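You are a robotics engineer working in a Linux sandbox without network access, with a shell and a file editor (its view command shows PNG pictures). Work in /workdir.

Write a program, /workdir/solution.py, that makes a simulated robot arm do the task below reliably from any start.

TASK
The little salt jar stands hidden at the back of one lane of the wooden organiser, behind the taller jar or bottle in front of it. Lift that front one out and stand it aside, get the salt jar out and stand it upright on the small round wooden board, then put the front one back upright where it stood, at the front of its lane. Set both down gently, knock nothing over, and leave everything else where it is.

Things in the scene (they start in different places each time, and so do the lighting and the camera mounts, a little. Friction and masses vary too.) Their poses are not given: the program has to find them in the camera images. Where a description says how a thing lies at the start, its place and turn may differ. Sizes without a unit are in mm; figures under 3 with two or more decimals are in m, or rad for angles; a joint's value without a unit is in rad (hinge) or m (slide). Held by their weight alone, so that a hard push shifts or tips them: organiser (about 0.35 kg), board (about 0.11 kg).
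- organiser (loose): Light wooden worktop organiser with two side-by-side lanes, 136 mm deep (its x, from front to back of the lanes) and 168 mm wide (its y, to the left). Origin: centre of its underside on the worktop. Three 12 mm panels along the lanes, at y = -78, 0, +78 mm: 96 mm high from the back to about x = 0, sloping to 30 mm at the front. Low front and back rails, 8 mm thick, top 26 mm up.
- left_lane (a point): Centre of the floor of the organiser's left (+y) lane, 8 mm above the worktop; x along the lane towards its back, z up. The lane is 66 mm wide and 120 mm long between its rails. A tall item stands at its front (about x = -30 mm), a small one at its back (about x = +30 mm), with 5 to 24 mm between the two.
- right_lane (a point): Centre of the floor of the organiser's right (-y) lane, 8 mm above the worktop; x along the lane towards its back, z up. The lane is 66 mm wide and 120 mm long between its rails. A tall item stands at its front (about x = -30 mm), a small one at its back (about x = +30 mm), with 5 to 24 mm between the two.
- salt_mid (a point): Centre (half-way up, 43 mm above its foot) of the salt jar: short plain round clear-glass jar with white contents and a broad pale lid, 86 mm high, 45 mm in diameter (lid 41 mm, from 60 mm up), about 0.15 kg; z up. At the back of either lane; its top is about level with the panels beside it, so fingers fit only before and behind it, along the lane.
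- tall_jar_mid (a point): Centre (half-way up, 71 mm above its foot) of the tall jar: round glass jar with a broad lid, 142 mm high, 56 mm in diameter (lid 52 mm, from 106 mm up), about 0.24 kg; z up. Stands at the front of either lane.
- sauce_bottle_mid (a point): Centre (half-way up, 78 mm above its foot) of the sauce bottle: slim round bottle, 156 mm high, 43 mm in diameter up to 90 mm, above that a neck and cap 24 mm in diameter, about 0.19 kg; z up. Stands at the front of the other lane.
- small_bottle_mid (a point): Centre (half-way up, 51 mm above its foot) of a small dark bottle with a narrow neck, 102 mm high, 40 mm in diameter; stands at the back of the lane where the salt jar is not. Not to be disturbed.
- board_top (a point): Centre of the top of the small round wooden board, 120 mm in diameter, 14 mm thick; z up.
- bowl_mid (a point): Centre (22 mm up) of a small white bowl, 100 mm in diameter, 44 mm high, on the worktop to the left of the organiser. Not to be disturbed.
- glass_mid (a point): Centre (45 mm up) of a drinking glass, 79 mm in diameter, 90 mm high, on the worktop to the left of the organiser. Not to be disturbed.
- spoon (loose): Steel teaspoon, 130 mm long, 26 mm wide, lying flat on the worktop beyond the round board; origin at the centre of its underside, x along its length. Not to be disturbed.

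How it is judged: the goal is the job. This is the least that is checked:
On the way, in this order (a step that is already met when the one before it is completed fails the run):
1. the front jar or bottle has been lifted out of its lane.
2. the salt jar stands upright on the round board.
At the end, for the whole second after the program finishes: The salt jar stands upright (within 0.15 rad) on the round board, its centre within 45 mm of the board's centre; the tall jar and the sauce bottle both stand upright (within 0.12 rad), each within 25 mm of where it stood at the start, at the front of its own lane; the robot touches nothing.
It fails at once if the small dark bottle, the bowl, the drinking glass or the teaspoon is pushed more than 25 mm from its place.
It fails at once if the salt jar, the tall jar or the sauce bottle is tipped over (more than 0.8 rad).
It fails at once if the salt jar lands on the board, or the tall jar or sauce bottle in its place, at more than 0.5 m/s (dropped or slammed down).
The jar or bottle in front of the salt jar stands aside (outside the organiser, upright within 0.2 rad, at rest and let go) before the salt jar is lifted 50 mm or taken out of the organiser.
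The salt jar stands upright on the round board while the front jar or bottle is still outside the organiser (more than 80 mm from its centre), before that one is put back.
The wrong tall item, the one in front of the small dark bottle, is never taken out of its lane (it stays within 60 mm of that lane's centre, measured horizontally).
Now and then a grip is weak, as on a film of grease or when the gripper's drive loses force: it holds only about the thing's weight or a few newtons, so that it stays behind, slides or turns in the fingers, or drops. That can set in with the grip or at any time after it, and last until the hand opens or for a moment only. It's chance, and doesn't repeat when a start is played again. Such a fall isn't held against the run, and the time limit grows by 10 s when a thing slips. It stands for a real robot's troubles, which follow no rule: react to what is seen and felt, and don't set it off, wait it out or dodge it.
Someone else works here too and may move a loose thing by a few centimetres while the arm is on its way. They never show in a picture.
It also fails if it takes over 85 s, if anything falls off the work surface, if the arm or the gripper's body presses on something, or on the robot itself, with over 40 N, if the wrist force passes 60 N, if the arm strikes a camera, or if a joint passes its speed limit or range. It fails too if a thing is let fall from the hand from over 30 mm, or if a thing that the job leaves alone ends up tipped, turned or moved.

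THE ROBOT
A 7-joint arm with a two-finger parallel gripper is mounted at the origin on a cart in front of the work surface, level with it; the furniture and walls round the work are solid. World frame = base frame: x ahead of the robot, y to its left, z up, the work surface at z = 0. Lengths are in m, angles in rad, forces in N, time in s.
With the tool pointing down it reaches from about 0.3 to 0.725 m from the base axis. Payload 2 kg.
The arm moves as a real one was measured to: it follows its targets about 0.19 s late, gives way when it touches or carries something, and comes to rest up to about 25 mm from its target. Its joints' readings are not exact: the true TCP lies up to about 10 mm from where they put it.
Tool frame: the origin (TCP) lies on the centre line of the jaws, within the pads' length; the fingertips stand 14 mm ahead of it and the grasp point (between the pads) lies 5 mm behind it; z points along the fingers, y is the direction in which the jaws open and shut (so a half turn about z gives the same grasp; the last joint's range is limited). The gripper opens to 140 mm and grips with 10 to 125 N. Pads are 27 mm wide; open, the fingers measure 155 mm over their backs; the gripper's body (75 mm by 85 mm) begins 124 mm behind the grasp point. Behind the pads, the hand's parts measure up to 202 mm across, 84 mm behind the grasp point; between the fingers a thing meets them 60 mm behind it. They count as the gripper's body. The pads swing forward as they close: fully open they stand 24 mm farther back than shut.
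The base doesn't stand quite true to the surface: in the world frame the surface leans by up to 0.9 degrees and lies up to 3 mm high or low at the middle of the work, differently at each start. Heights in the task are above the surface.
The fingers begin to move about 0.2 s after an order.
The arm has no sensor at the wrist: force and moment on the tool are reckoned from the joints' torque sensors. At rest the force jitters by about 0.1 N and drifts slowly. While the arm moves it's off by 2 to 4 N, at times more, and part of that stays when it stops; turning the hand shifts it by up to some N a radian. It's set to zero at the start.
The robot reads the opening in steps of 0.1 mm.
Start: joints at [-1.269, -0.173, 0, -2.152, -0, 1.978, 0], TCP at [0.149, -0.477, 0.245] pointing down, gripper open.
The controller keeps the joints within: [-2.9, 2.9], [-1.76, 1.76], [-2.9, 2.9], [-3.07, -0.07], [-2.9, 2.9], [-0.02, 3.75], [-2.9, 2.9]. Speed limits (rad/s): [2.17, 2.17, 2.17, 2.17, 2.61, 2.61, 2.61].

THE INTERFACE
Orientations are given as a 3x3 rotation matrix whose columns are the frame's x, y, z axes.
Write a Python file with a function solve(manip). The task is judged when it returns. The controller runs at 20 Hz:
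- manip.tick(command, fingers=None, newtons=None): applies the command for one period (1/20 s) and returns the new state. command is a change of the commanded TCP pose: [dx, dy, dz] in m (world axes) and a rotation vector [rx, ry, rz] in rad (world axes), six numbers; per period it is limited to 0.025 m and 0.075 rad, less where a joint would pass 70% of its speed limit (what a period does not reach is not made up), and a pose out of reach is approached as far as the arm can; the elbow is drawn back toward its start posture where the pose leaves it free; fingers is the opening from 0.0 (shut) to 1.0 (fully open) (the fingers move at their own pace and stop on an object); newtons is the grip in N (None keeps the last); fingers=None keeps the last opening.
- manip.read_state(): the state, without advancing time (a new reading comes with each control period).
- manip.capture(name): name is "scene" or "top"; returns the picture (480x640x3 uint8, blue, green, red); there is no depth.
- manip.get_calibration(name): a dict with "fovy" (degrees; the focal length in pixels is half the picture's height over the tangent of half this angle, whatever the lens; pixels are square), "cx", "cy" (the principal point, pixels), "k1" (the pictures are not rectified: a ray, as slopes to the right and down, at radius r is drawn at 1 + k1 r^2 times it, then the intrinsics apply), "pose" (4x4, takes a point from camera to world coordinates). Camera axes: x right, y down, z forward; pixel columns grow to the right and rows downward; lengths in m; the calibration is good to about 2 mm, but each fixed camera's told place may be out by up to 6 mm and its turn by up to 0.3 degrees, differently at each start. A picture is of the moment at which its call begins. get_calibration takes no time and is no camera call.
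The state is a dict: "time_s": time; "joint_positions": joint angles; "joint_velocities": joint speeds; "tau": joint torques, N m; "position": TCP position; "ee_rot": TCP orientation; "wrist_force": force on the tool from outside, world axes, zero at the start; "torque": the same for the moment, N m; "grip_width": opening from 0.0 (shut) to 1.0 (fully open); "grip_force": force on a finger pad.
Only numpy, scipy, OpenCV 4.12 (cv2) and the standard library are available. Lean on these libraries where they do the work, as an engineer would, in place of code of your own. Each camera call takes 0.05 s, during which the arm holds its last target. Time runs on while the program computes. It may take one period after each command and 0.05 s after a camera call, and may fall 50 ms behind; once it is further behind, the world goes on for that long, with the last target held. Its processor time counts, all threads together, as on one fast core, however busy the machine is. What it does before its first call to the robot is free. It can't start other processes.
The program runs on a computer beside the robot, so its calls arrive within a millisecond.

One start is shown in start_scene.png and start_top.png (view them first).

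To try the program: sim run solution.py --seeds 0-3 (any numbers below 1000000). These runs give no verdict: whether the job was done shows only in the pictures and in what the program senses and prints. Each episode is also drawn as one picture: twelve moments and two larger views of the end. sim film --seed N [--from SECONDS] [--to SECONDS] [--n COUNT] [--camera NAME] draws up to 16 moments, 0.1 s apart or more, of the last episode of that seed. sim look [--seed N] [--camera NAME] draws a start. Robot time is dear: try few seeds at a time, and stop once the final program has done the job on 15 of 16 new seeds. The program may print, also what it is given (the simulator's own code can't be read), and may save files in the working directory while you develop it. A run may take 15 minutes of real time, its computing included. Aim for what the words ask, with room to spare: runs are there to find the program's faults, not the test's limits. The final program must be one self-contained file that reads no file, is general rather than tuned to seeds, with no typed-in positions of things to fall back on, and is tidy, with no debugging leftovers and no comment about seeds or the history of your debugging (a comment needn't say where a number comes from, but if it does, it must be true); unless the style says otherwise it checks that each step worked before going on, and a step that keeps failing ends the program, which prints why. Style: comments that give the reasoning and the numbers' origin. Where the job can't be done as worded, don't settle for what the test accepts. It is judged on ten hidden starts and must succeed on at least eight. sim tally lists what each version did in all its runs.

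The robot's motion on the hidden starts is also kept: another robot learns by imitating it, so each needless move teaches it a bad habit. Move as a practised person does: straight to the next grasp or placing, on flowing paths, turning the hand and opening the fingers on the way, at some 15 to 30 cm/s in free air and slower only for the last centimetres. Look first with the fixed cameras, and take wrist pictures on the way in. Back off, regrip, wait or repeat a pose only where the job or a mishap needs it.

View /workdir/start_scene.png

View /workdir/start_top.png

```bash
cd /workdir; ls -la; sim --help; nproc; python3 -c "import cv2,scipy,numpy;print(cv2.__version__,scipy.__version__,numpy.__version__)"
```

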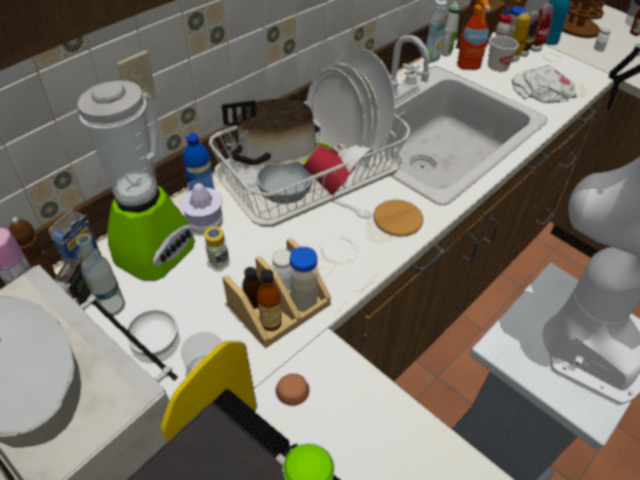

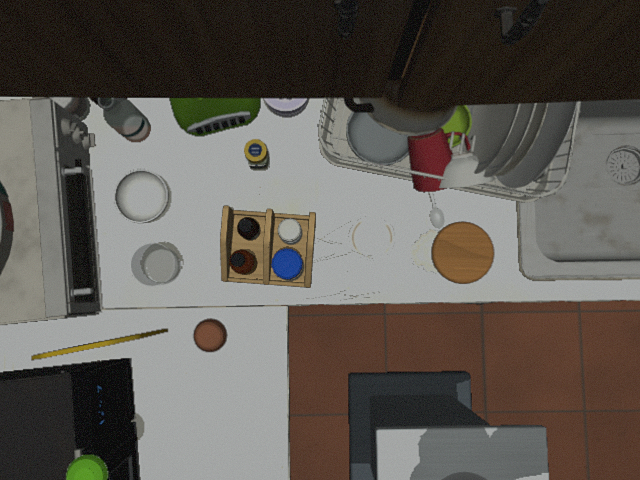

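```text
total 996
drwxr-xr-x  3 agent agent   4096 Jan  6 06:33 .
drwxr-xr-x 23 root  root    4096 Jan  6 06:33 ..
drwxr-xr-x  2 agent agent   4096 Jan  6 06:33 pics
-rw-r--r--  1 agent agent 461104 Jan  1  1970 start_scene.png
-rw-r--r--  1 agent agent 543465 Jan  1  1970 start_top.png
usage: sim [-h] {run,look,film,tally} ...

positional arguments:
  {run,look,film,tally}

options:
  -h, --help            show this help message and exit
4
4.12.0 1.16.1 2.3.5
```

```bash
cd /workdir; sim run --help; sim look --help; sim film --help; sim tally; ls pics
```

```text
usage: sim run [-h] [--seeds SEEDS] [--film] program

positional arguments:
  program

options:
  -h, --help     show this help message and exit
  --seeds SEEDS
  --film
usage: sim look [-h] [--seed SEED] [--camera CAMERA]

options:
  -h, --help       show this help message and exit
  --seed SEED
  --camera CAMERA
usage: sim film [-h] [--seed SEED] [--from START] [--to STOP] [--n N]
                [--camera CAMERA]

options:
  -h, --help       show this help message and exit
  --seed SEED
  --from START
  --to STOP
  --n N
  --camera CAMERA
no runs yet
```

```bash
cd /workdir; mkdir -p data; cat > grab.py <<'E'
import numpy as np, cv2, pickle, os, glob
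def solve(manip):
    n=len(glob.glob('data/s*.pkl'))
    d={'state':manip.read_state()}
    for c in ('scene','top'):
        d[c]=manip.capture(c); d[c+'_cal']=manip.get_calibration(c)
    d['top2']=manip.capture('top')
    import hashlib
    h=hashlib.md5(d['top'].tobytes()).hexdigest()[:6]
    pickle.dump(d,open(f'data/s_{h}.pkl','wb'))
    print(h, d['scene_cal'], d['top_cal'], d['state'])
E
time sim run grab.py --seeds 0-3; ls data pics; sim look --seed 1
```

```text
seed 0: ran (1.45 s)
  peaks (forces smoothed over 0.04 s; joint_speed as a share of its limit): {'wrist_N': 0.07, 'joint_speed': 0.0}
  printed:
    6d618e {'fovy': 47.467970271168745, 'cx': 307.4086348524366, 'cy': 237.94155144050106, 'k1': -0.15671658002479807, 'pose': array([[-0.74152857, -0.48922855,  0.45911961, -0.0176478 ],
           [-0.67050746,  0.56441249, -0.48151665,  0.76823338],
           [-0.02356115, -0.66490148, -0.74655937,  0.90763279],
           [ 0.        ,  0.        ,  0.        ,  1.        ]])} {'fovy': 36.2429612518208, 'cx': 330.5685266696745, 'cy': 232.4760636906999, 'k1': 0.06757476621446194, 'pose': array([[ 0.00266791, -0.99546789,  0.09506083,  0.40054653],
           [-0.9999749 , -0.00203186,  0.00678718,  0.25523834],
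           [-0.00656327, -0.09507655, -0.99544833,  1.39111119],
           [ 0.        ,  0.        ,  0.        ,  1.        ]])} {'time_s': 0.0, 'joint_positions': array([-1.26900089e+00, -1.65502404e-01,  2.19717346e-06, -2.15478132e+00,
            6.75239084e-08,  1.97801064e+00,  1.97447480e-06]), 'joint_velocities': array([-1.64307890e-03,  2.08151494e-05, -1.50451810e-03,  3.72303411e-04,
            5.15639239e-04,  2.71857050e-03,  5.67194274e-04]), 'tau': array([ -0.12285604, -27.01257529,  -0.22835671,  25.10575976,
             0.64841175,   2.90396177,   0.11409229]), 'position': array([ 0.14799437, -0.47539696,  0.23977059]), 'ee_rot': array([[ 2.97216257e-01, -9.54804314e-01, -3.34956292e-03],
           [-9.54743698e-01, -2.97235131e-01,  1.07586698e-02],
           [-1.12680321e-02,  3.22531096e-07, -9.99936514e-01]]), 'wrist_force': array([0., 0., 0.]), 'torque': array([-0.00156828, -0.00101442, -0.00235895]), 'grip_force': 0.0, 'grip_width': 0.9996857142857142}
seed 1: ran (1.45 s)
  peaks (forces smoothed over 0.04 s; joint_speed as a share of its limit): {'wrist_N': 0.05, 'joint_speed': 0.0}
  printed:
    93355b {'fovy': 47.467970271168745, 'cx': 307.4086348524366, 'cy': 237.94155144050106, 'k1': -0.15671658002479807, 'pose': array([[-0.7042529 , -0.53187909,  0.47024726,  0.0095414 ],
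           [-0.70993195,  0.52298394, -0.47168254,  0.79492113],
           [ 0.00494632, -0.66602735, -0.74591092,  0.90888477],
           [ 0.        ,  0.        ,  0.        ,  1.        ]])} {'fovy': 36.2429612518208, 'cx': 330.5685266696745, 'cy': 232.4760636906999, 'k1': 0.06757476621446194, 'pose': array([[-0.01920029, -0.9981094 ,  0.05838639,  0.41715616],
           [-0.99979575,  0.01879866, -0.00742046,  0.25729882],
           [ 0.00630885, -0.05851694, -0.99826648,  1.38500672],
           [ 0.        ,  0.        ,  0.        ,  1.        ]])} {'time_s': 0.0, 'joint_positions': array([-1.26899977e+00, -1.65517742e-01,  2.08840713e-07, -2.15478924e+00,
            2.86212241e-07,  1.97801215e+00, -5.20637376e-07]), 'joint_velocities': array([-0.00130085, -0.00026131,  0.00180984,  0.00116097,  0.00092207,
            0.00102659,  0.00048721]), 'tau': array([  0.26432989, -27.09023181,   0.24187174,  25.15591373,
             0.7213868 ,   2.91636804,   0.11179862]), 'position': array([ 0.14799364, -0.47539574,  0.23977464]), 'ee_rot': array([[ 2.97217788e-01, -9.54803848e-01, -3.34639992e-03],
           [-9.54743326e-01, -2.97236627e-01,  1.07503187e-02],
           [-1.12591183e-02, -2.32967577e-07, -9.99936614e-01]]), 'wrist_force': array([0., 0., 0.]), 'torque': array([ 0.00232783, -0.00532597,  0.00157574]), 'grip_force': 0.0, 'grip_width': 0.9996857142857142}
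seed 2: ran (1.45 s)
  peaks (forces smoothed over 0.04 s; joint_speed as a share of its limit): {'wrist_N': 0.06, 'joint_speed': 0.0}
  printed:
    e2f5d8 {'fovy': 47.467970271168745, 'cx': 307.4086348524366, 'cy': 237.94155144050106, 'k1': -0.15671658002479807, 'pose': array([[-0.71324866, -0.51922264,  0.47083352, -0.0249538 ],
           [-0.70085377,  0.53690925, -0.46960883,  0.76601472],
           [-0.00896334, -0.66493331, -0.74684894,  0.91245526],
           [ 0.        ,  0.        ,  0.        ,  1.        ]])} {'fovy': 36.2429612518208, 'cx': 330.5685266696745, 'cy': 232.4760636906999, 'k1': 0.06757476621446194, 'pose': array([[-0.02932257, -0.99505547,  0.0948936 ,  0.3825062 ],
           [-0.99944164,  0.03070774,  0.0131695 ,  0.23393985],
           [-0.01601835, -0.09445445, -0.99540031,  1.41167246],
           [ 0.        ,  0.        ,  0.        ,  1.        ]])} {'time_s': 0.0, 'joint_positions': array([-1.26899793e+00, -1.65497334e-01,  1.27048620e-06, -2.15477993e+00,
           -1.05558025e-06,  1.97801556e+00,  2.49437900e-07]), 'joint_velocities': array([ 0.00079331,  0.00056689,  0.00034897, -0.00088508,  0.00045373,
            0.00079942,  0.00019796]), 'tau': array([ -0.21326093, -26.97511817,  -0.3997765 ,  25.11066867,
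             0.66365718,   2.91132835,   0.04172958]), 'position': array([ 0.14799559, -0.47539844,  0.23976913]), 'ee_rot': array([[ 2.97220291e-01, -9.54803056e-01, -3.35005801e-03],
           [-9.54742456e-01, -2.97239170e-01,  1.07572266e-02],
           [-1.12668013e-02,  1.17660303e-06, -9.99936528e-01]]), 'wrist_force': array([0., 0., 0.]), 'torque': array([ 0.00058626,  0.00305854, -0.0016658 ]), 'grip_force': 0.0, 'grip_width': 0.9996857142857142}
seed 3: ran (1.45 s)
  peaks (forces smoothed over 0.04 s; joint_speed as a share of its limit): {'wrist_N': 0.06, 'joint_speed': 0.0}
  printed:
    5beea3 {'fovy': 47.467970271168745, 'cx': 307.4086348524366, 'cy': 237.94155144050106, 'k1': -0.15671658002479807, 'pose': array([[-0.69583131, -0.53134579,  0.48320848, -0.02652994],
           [-0.71820006,  0.51222944, -0.47096675,  0.78324292],
           [ 0.00273259, -0.67475377, -0.73803786,  0.90528803],
           [ 0.        ,  0.        ,  0.        ,  1.        ]])} {'fovy': 36.2429612518208, 'cx': 330.5685266696745, 'cy': 232.4760636906999, 'k1': 0.06757476621446194, 'pose': array([[-0.01240392, -0.99556205,  0.09328636,  0.38055458],
           [-0.99989089,  0.01309792,  0.0068309 ,  0.24214109],
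           [-0.00802244, -0.09319145, -0.99561589,  1.40337859],
           [ 0.        ,  0.        ,  0.        ,  1.        ]])} {'time_s': 0.0, 'joint_positions': array([-1.26899890e+00, -1.65533263e-01,  1.74812350e-05, -2.15479851e+00,
            2.10554238e-06,  1.97801215e+00,  7.71329999e-07]), 'joint_velocities': array([ 6.09775313e-06,  8.25488292e-04, -9.23525414e-04, -9.71134537e-04,
           -3.52083775e-04, -8.82667586e-05, -2.14609637e-04]), 'tau': array([ -0.391757  , -27.21298673,  -0.6554994 ,  24.9936712 ,
             0.64894994,   2.92767736,   0.12809722]), 'position': array([ 0.14800166, -0.47539071,  0.23977803]), 'ee_rot': array([[ 2.97232956e-01, -9.54799128e-01, -3.34585186e-03],
           [-9.54738678e-01, -2.97251787e-01,  1.07439258e-02],
           [-1.12528515e-02,  9.65348611e-07, -9.99936685e-01]]), 'wrist_force': array([0., 0., 0.]), 'torque': array([-0.00154927, -0.00215377, -0.00329349]), 'grip_force': 0.0, 'grip_width': 0.9996857142857142}
4 run
data:
s_5beea3.pkl
s_6d618e.pkl
s_93355b.pkl
s_e2f5d8.pkl

pics:
picture: /workdir/pics/look_1.png

real	0m24.795s
user	0m0.048s
sys	0m0.008s
```

```bash
cd /workdir; sed -i 's/print(h.*/print(h)/' grab.py; sim run grab.py --seeds 4-23 | grep -v -e peaks -e printed | paste - - > map.txt; cat map.txt; cat > ren.py <<'E'
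import os,re
m={0:'6d618e',1:'93355b',2:'e2f5d8',3:'5beea3'}
for l in open('map.txt'):
    r=re.match(r'seed (\d+):.*\s(\w{6})$',l.strip())
    if r: m[int(r[1])]=r[2]
for k,v in m.items():
    if os.path.exists(f'data/s_{v}.pkl'): os.rename(f'data/s_{v}.pkl',f'data/{k}.pkl')
E
python3 ren.py; ls data pics
python3 - <<'E'
import pickle,cv2,numpy as np
for c in ('top','scene'):
  for p in range(2):
    ims=[pickle.load(open(f'data/{k}.pkl','rb'))[c] for k in range(p*12,p*12+12)]
    ims=[i[60:400,60:580] if c=='top' else i[100:440,40:560] for i in ims]
    cv2.imwrite(f'pics/{c}{p}.png',np.vstack([np.hstack(ims[r*3:r*3+3]) for r in range(4)]))
E
```

View /workdir/pics/top0.png

View /workdir/pics/scene0.png

View /workdir/pics/look_1.png

```text
seed 4: ran (1.45 s)	    dff6eb
seed 5: ran (1.45 s)	    61cdc4
seed 6: ran (1.45 s)	    f28e98
seed 7: ran (1.45 s)	    a7694f
seed 8: ran (1.45 s)	    c62886
seed 9: ran (1.45 s)	    34e9e5
seed 10: ran (1.45 s)	    4fbc47
seed 11: ran (1.45 s)	    492520
seed 12: ran (1.45 s)	    aeb6a0
seed 13: ran (1.45 s)	    5ac9e8
seed 14: ran (1.45 s)	    d07eee
seed 15: ran (1.45 s)	    12349a
seed 16: ran (1.45 s)	    5c9c02
seed 17: ran (1.45 s)	    bd91e0
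seed 18: ran (1.45 s)	    d4d8e4
seed 19: ran (1.45 s)	    e5f796
seed 20: ran (1.45 s)	    a8f8b8
seed 21: ran (1.45 s)	    5c10f6
seed 22: ran (1.45 s)	    a187f3
seed 23: ran (1.45 s)	    d131f9
20 run	
data:
0.pkl
1.pkl
10.pkl
11.pkl
12.pkl
13.pkl
14.pkl
15.pkl
16.pkl
17.pkl
18.pkl
19.pkl
2.pkl
20.pkl
21.pkl
22.pkl
23.pkl
3.pkl
4.pkl
5.pkl
6.pkl
7.pkl
8.pkl
9.pkl

pics:
look_1.png
```

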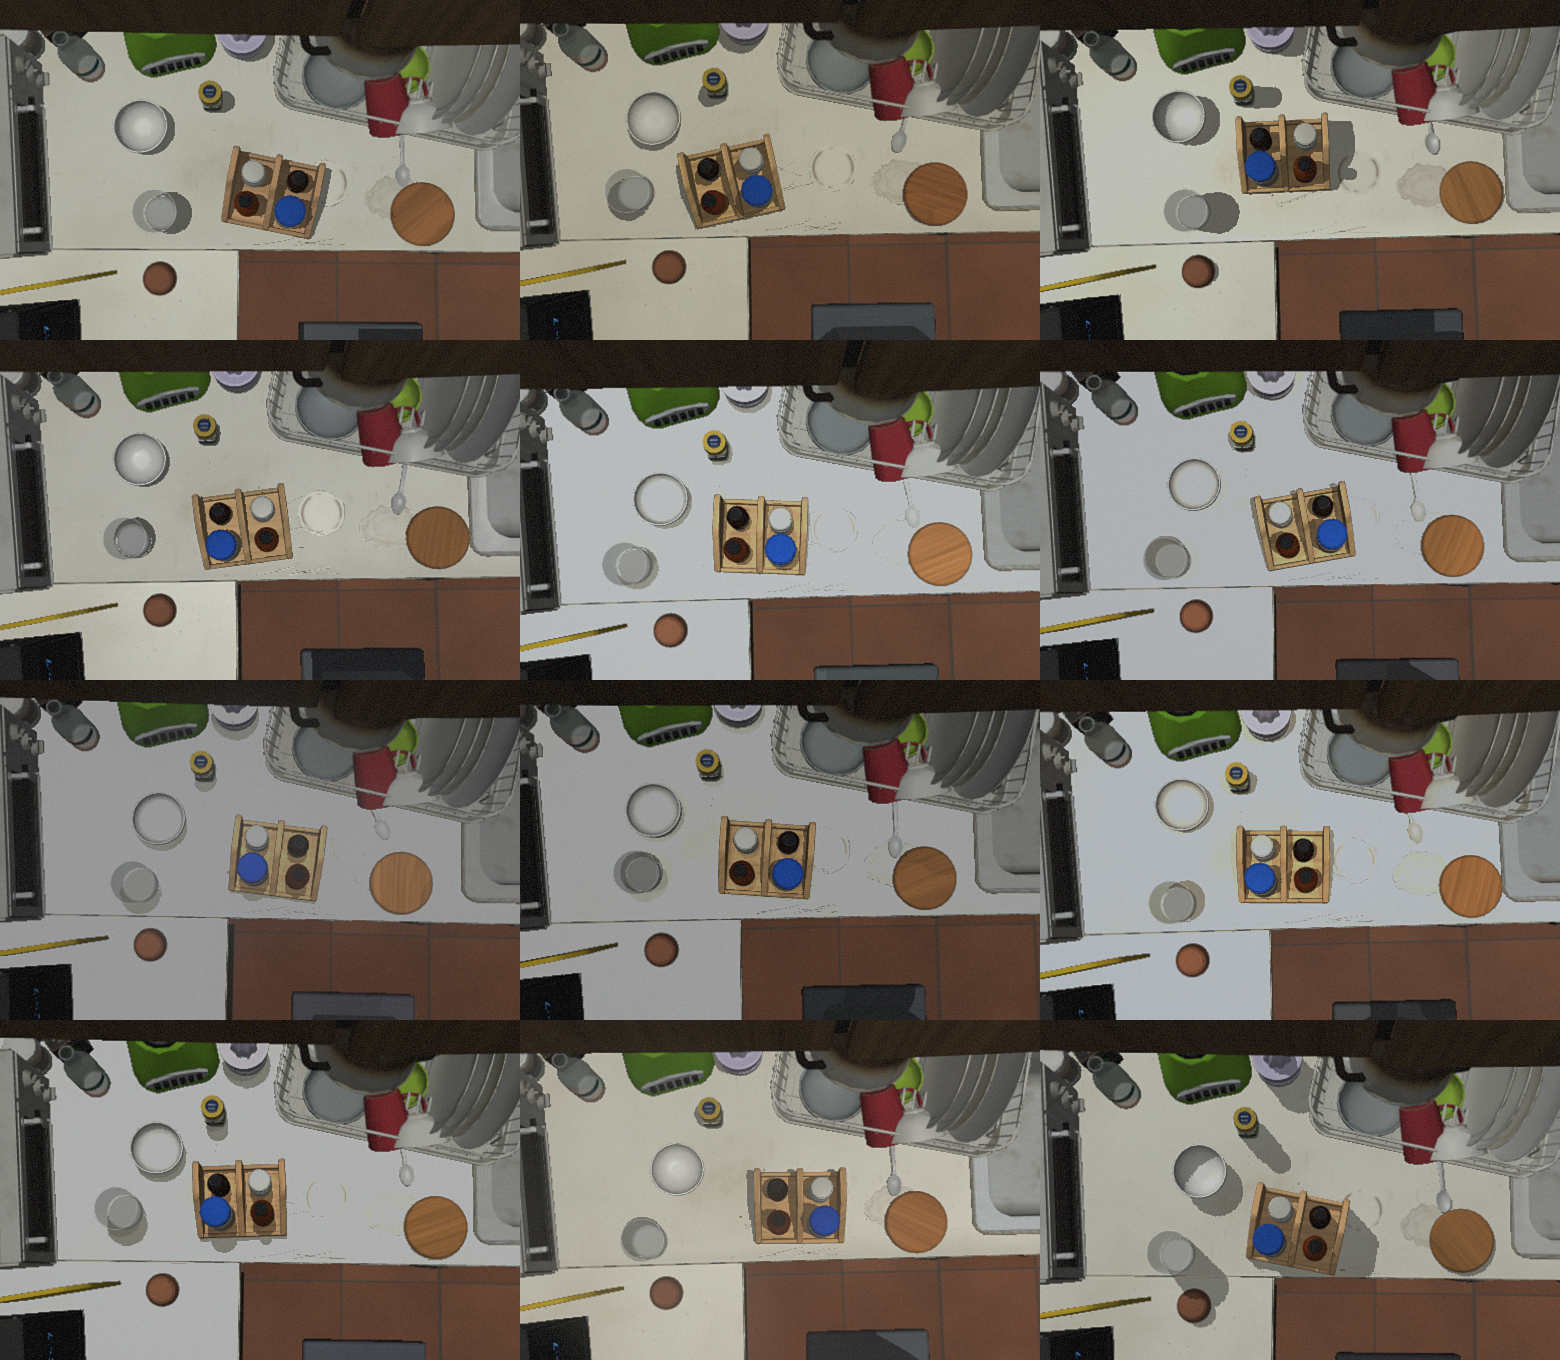

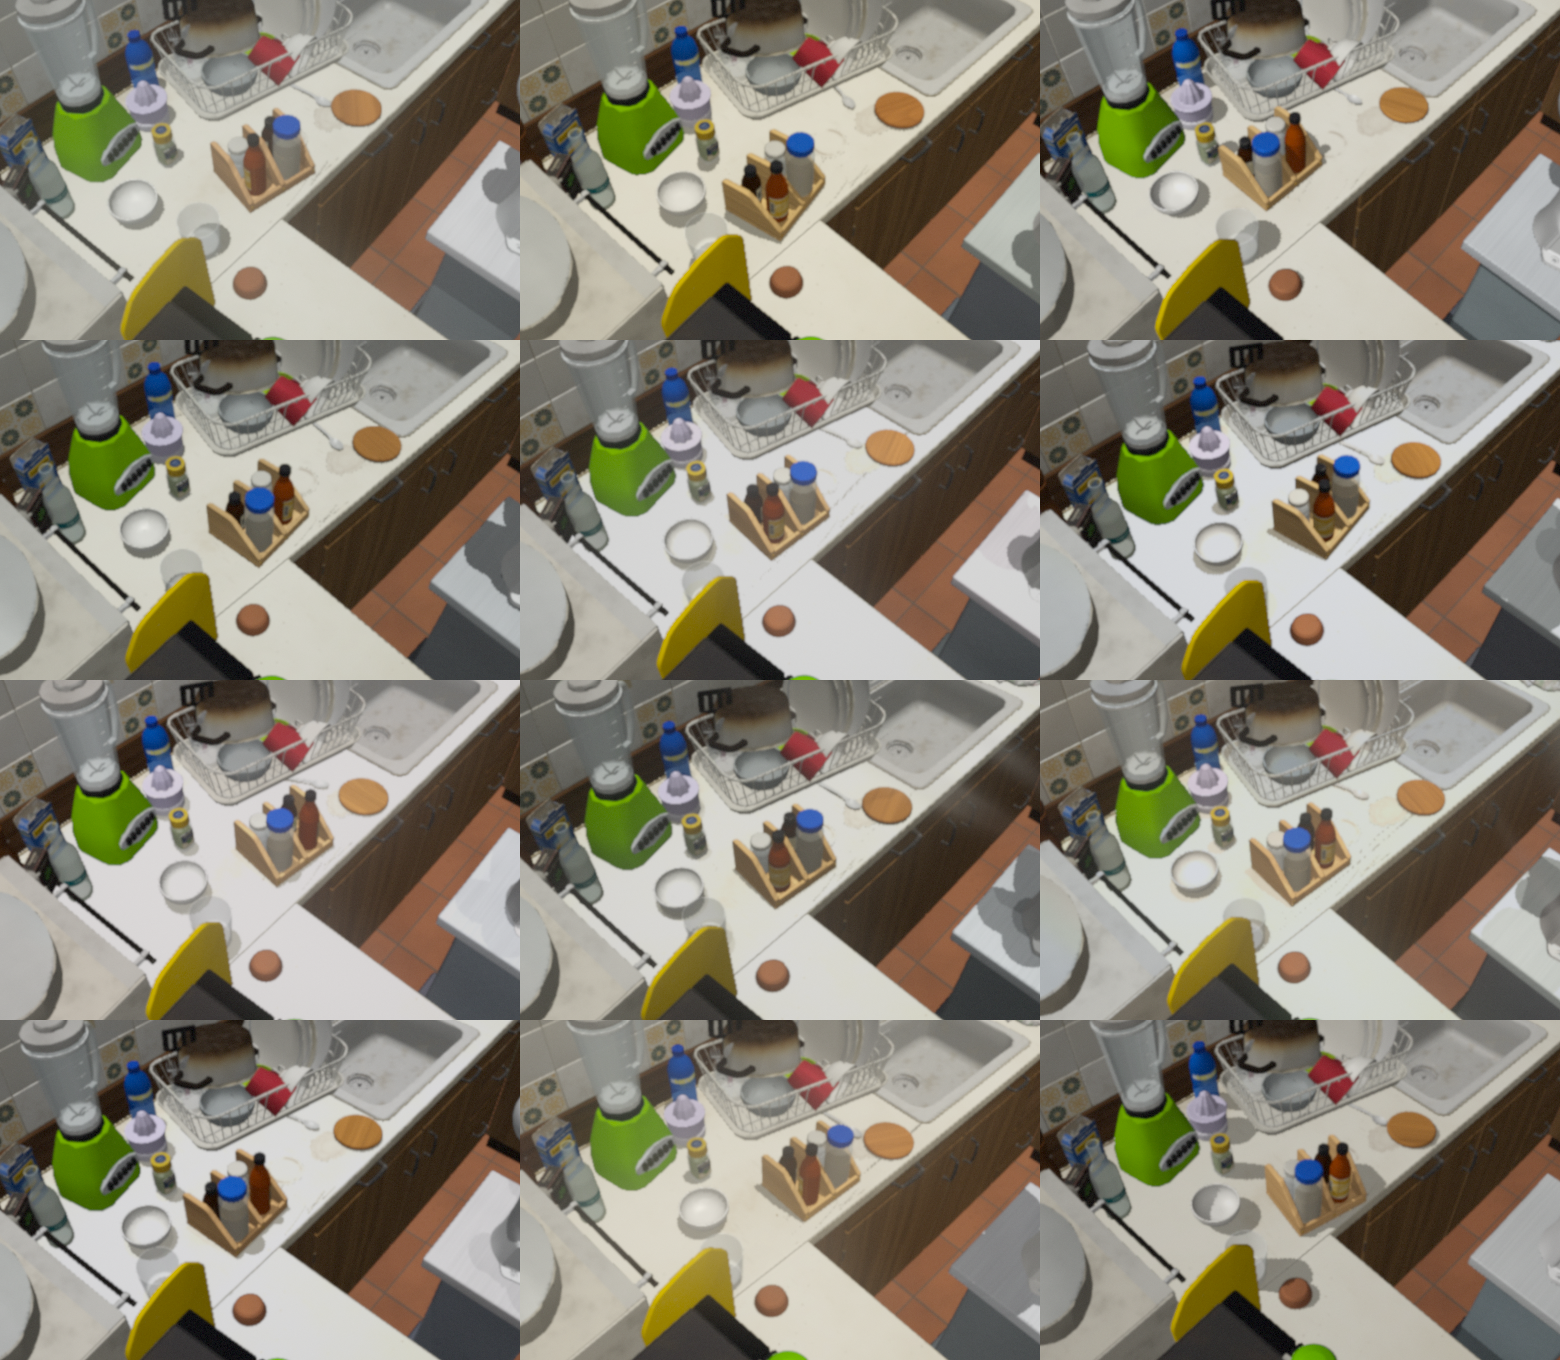

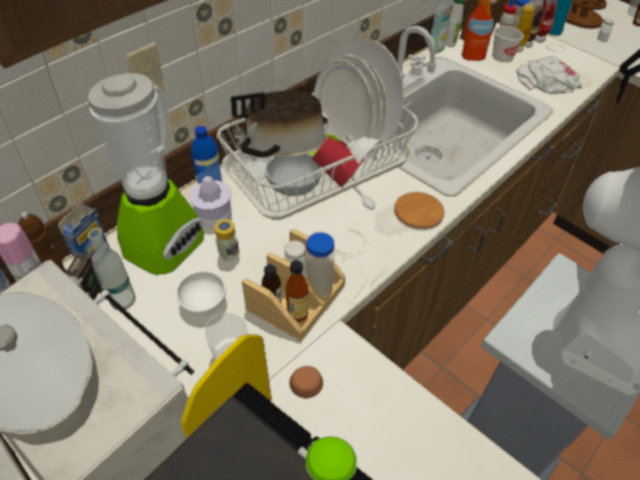

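```bash
cd /workdir; cat > util.py <<'E'
import pickle,cv2,numpy as np
def load(k): return pickle.load(open(f'data/{k}.pkl','rb'))
def proj(cal,P):
    T=cal['pose'];p=(np.asarray(P,float)-T[:3,3])@T[:3,:3]
    s=p[...,:2]/p[...,2:];f=240/np.tan(np.radians(cal['fovy'])/2)
    return s*(1+cal['k1']*(s**2).sum(-1,keepdims=True))*f+[cal['cx'],cal['cy']]
def ortho(img,cal,z,x0,x1,y0,y1,res):
    X,Y=np.meshgrid(np.arange(x1,x0,-res),np.arange(y1,y0,-res),indexing='ij')
    uv=proj(cal,np.dstack([X,Y,0*X+z])).astype(np.float32)
    return cv2.remap(img,uv[...,0],uv[...,1],cv2.INTER_CUBIC)
E
python3 - <<'E'
from util import *
d=load(0)
o=ortho(d['top'],d['top_cal'],0,0.1,0.9,-0.3,0.85,0.001)
for x in np.arange(0.1,0.91,0.1):
    r=int((0.9-x)*1000);cv2.line(o,(0,r),(1200,r),(0,255,255),1);cv2.putText(o,f'{x:.1f}',(0,r-2),0,0.5,(0,0,255),2)
for y in np.arange(-0.3,0.85,0.1):
    r=int((0.85-y)*1000);cv2.line(o,(r,0),(r,800),(0,255,255),1);cv2.putText(o,f'{y:.1f}',(r,15),0,0.5,(0,0,255),2)
cv2.imwrite('pics/o.png',o)
ims=[]
for k in (0,2,6,10):
    d=load(k)
    row=[]
    for c in ('top','scene'):
        u=proj(d[c+'_cal'],[0.48,0.3,0.06]).astype(int)
        row.append(cv2.resize(d[c][u[1]-70:u[1]+70,u[0]-100:u[0]+100],None,fx=4,fy=4,interpolation=cv2.INTER_CUBIC))
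    ims.append(np.hstack(row))
cv2.imwrite('pics/z.png',np.vstack(ims))
E
```

View /workdir/pics/o.png

View /workdir/pics/z.png

View /workdir/pics/top1.png

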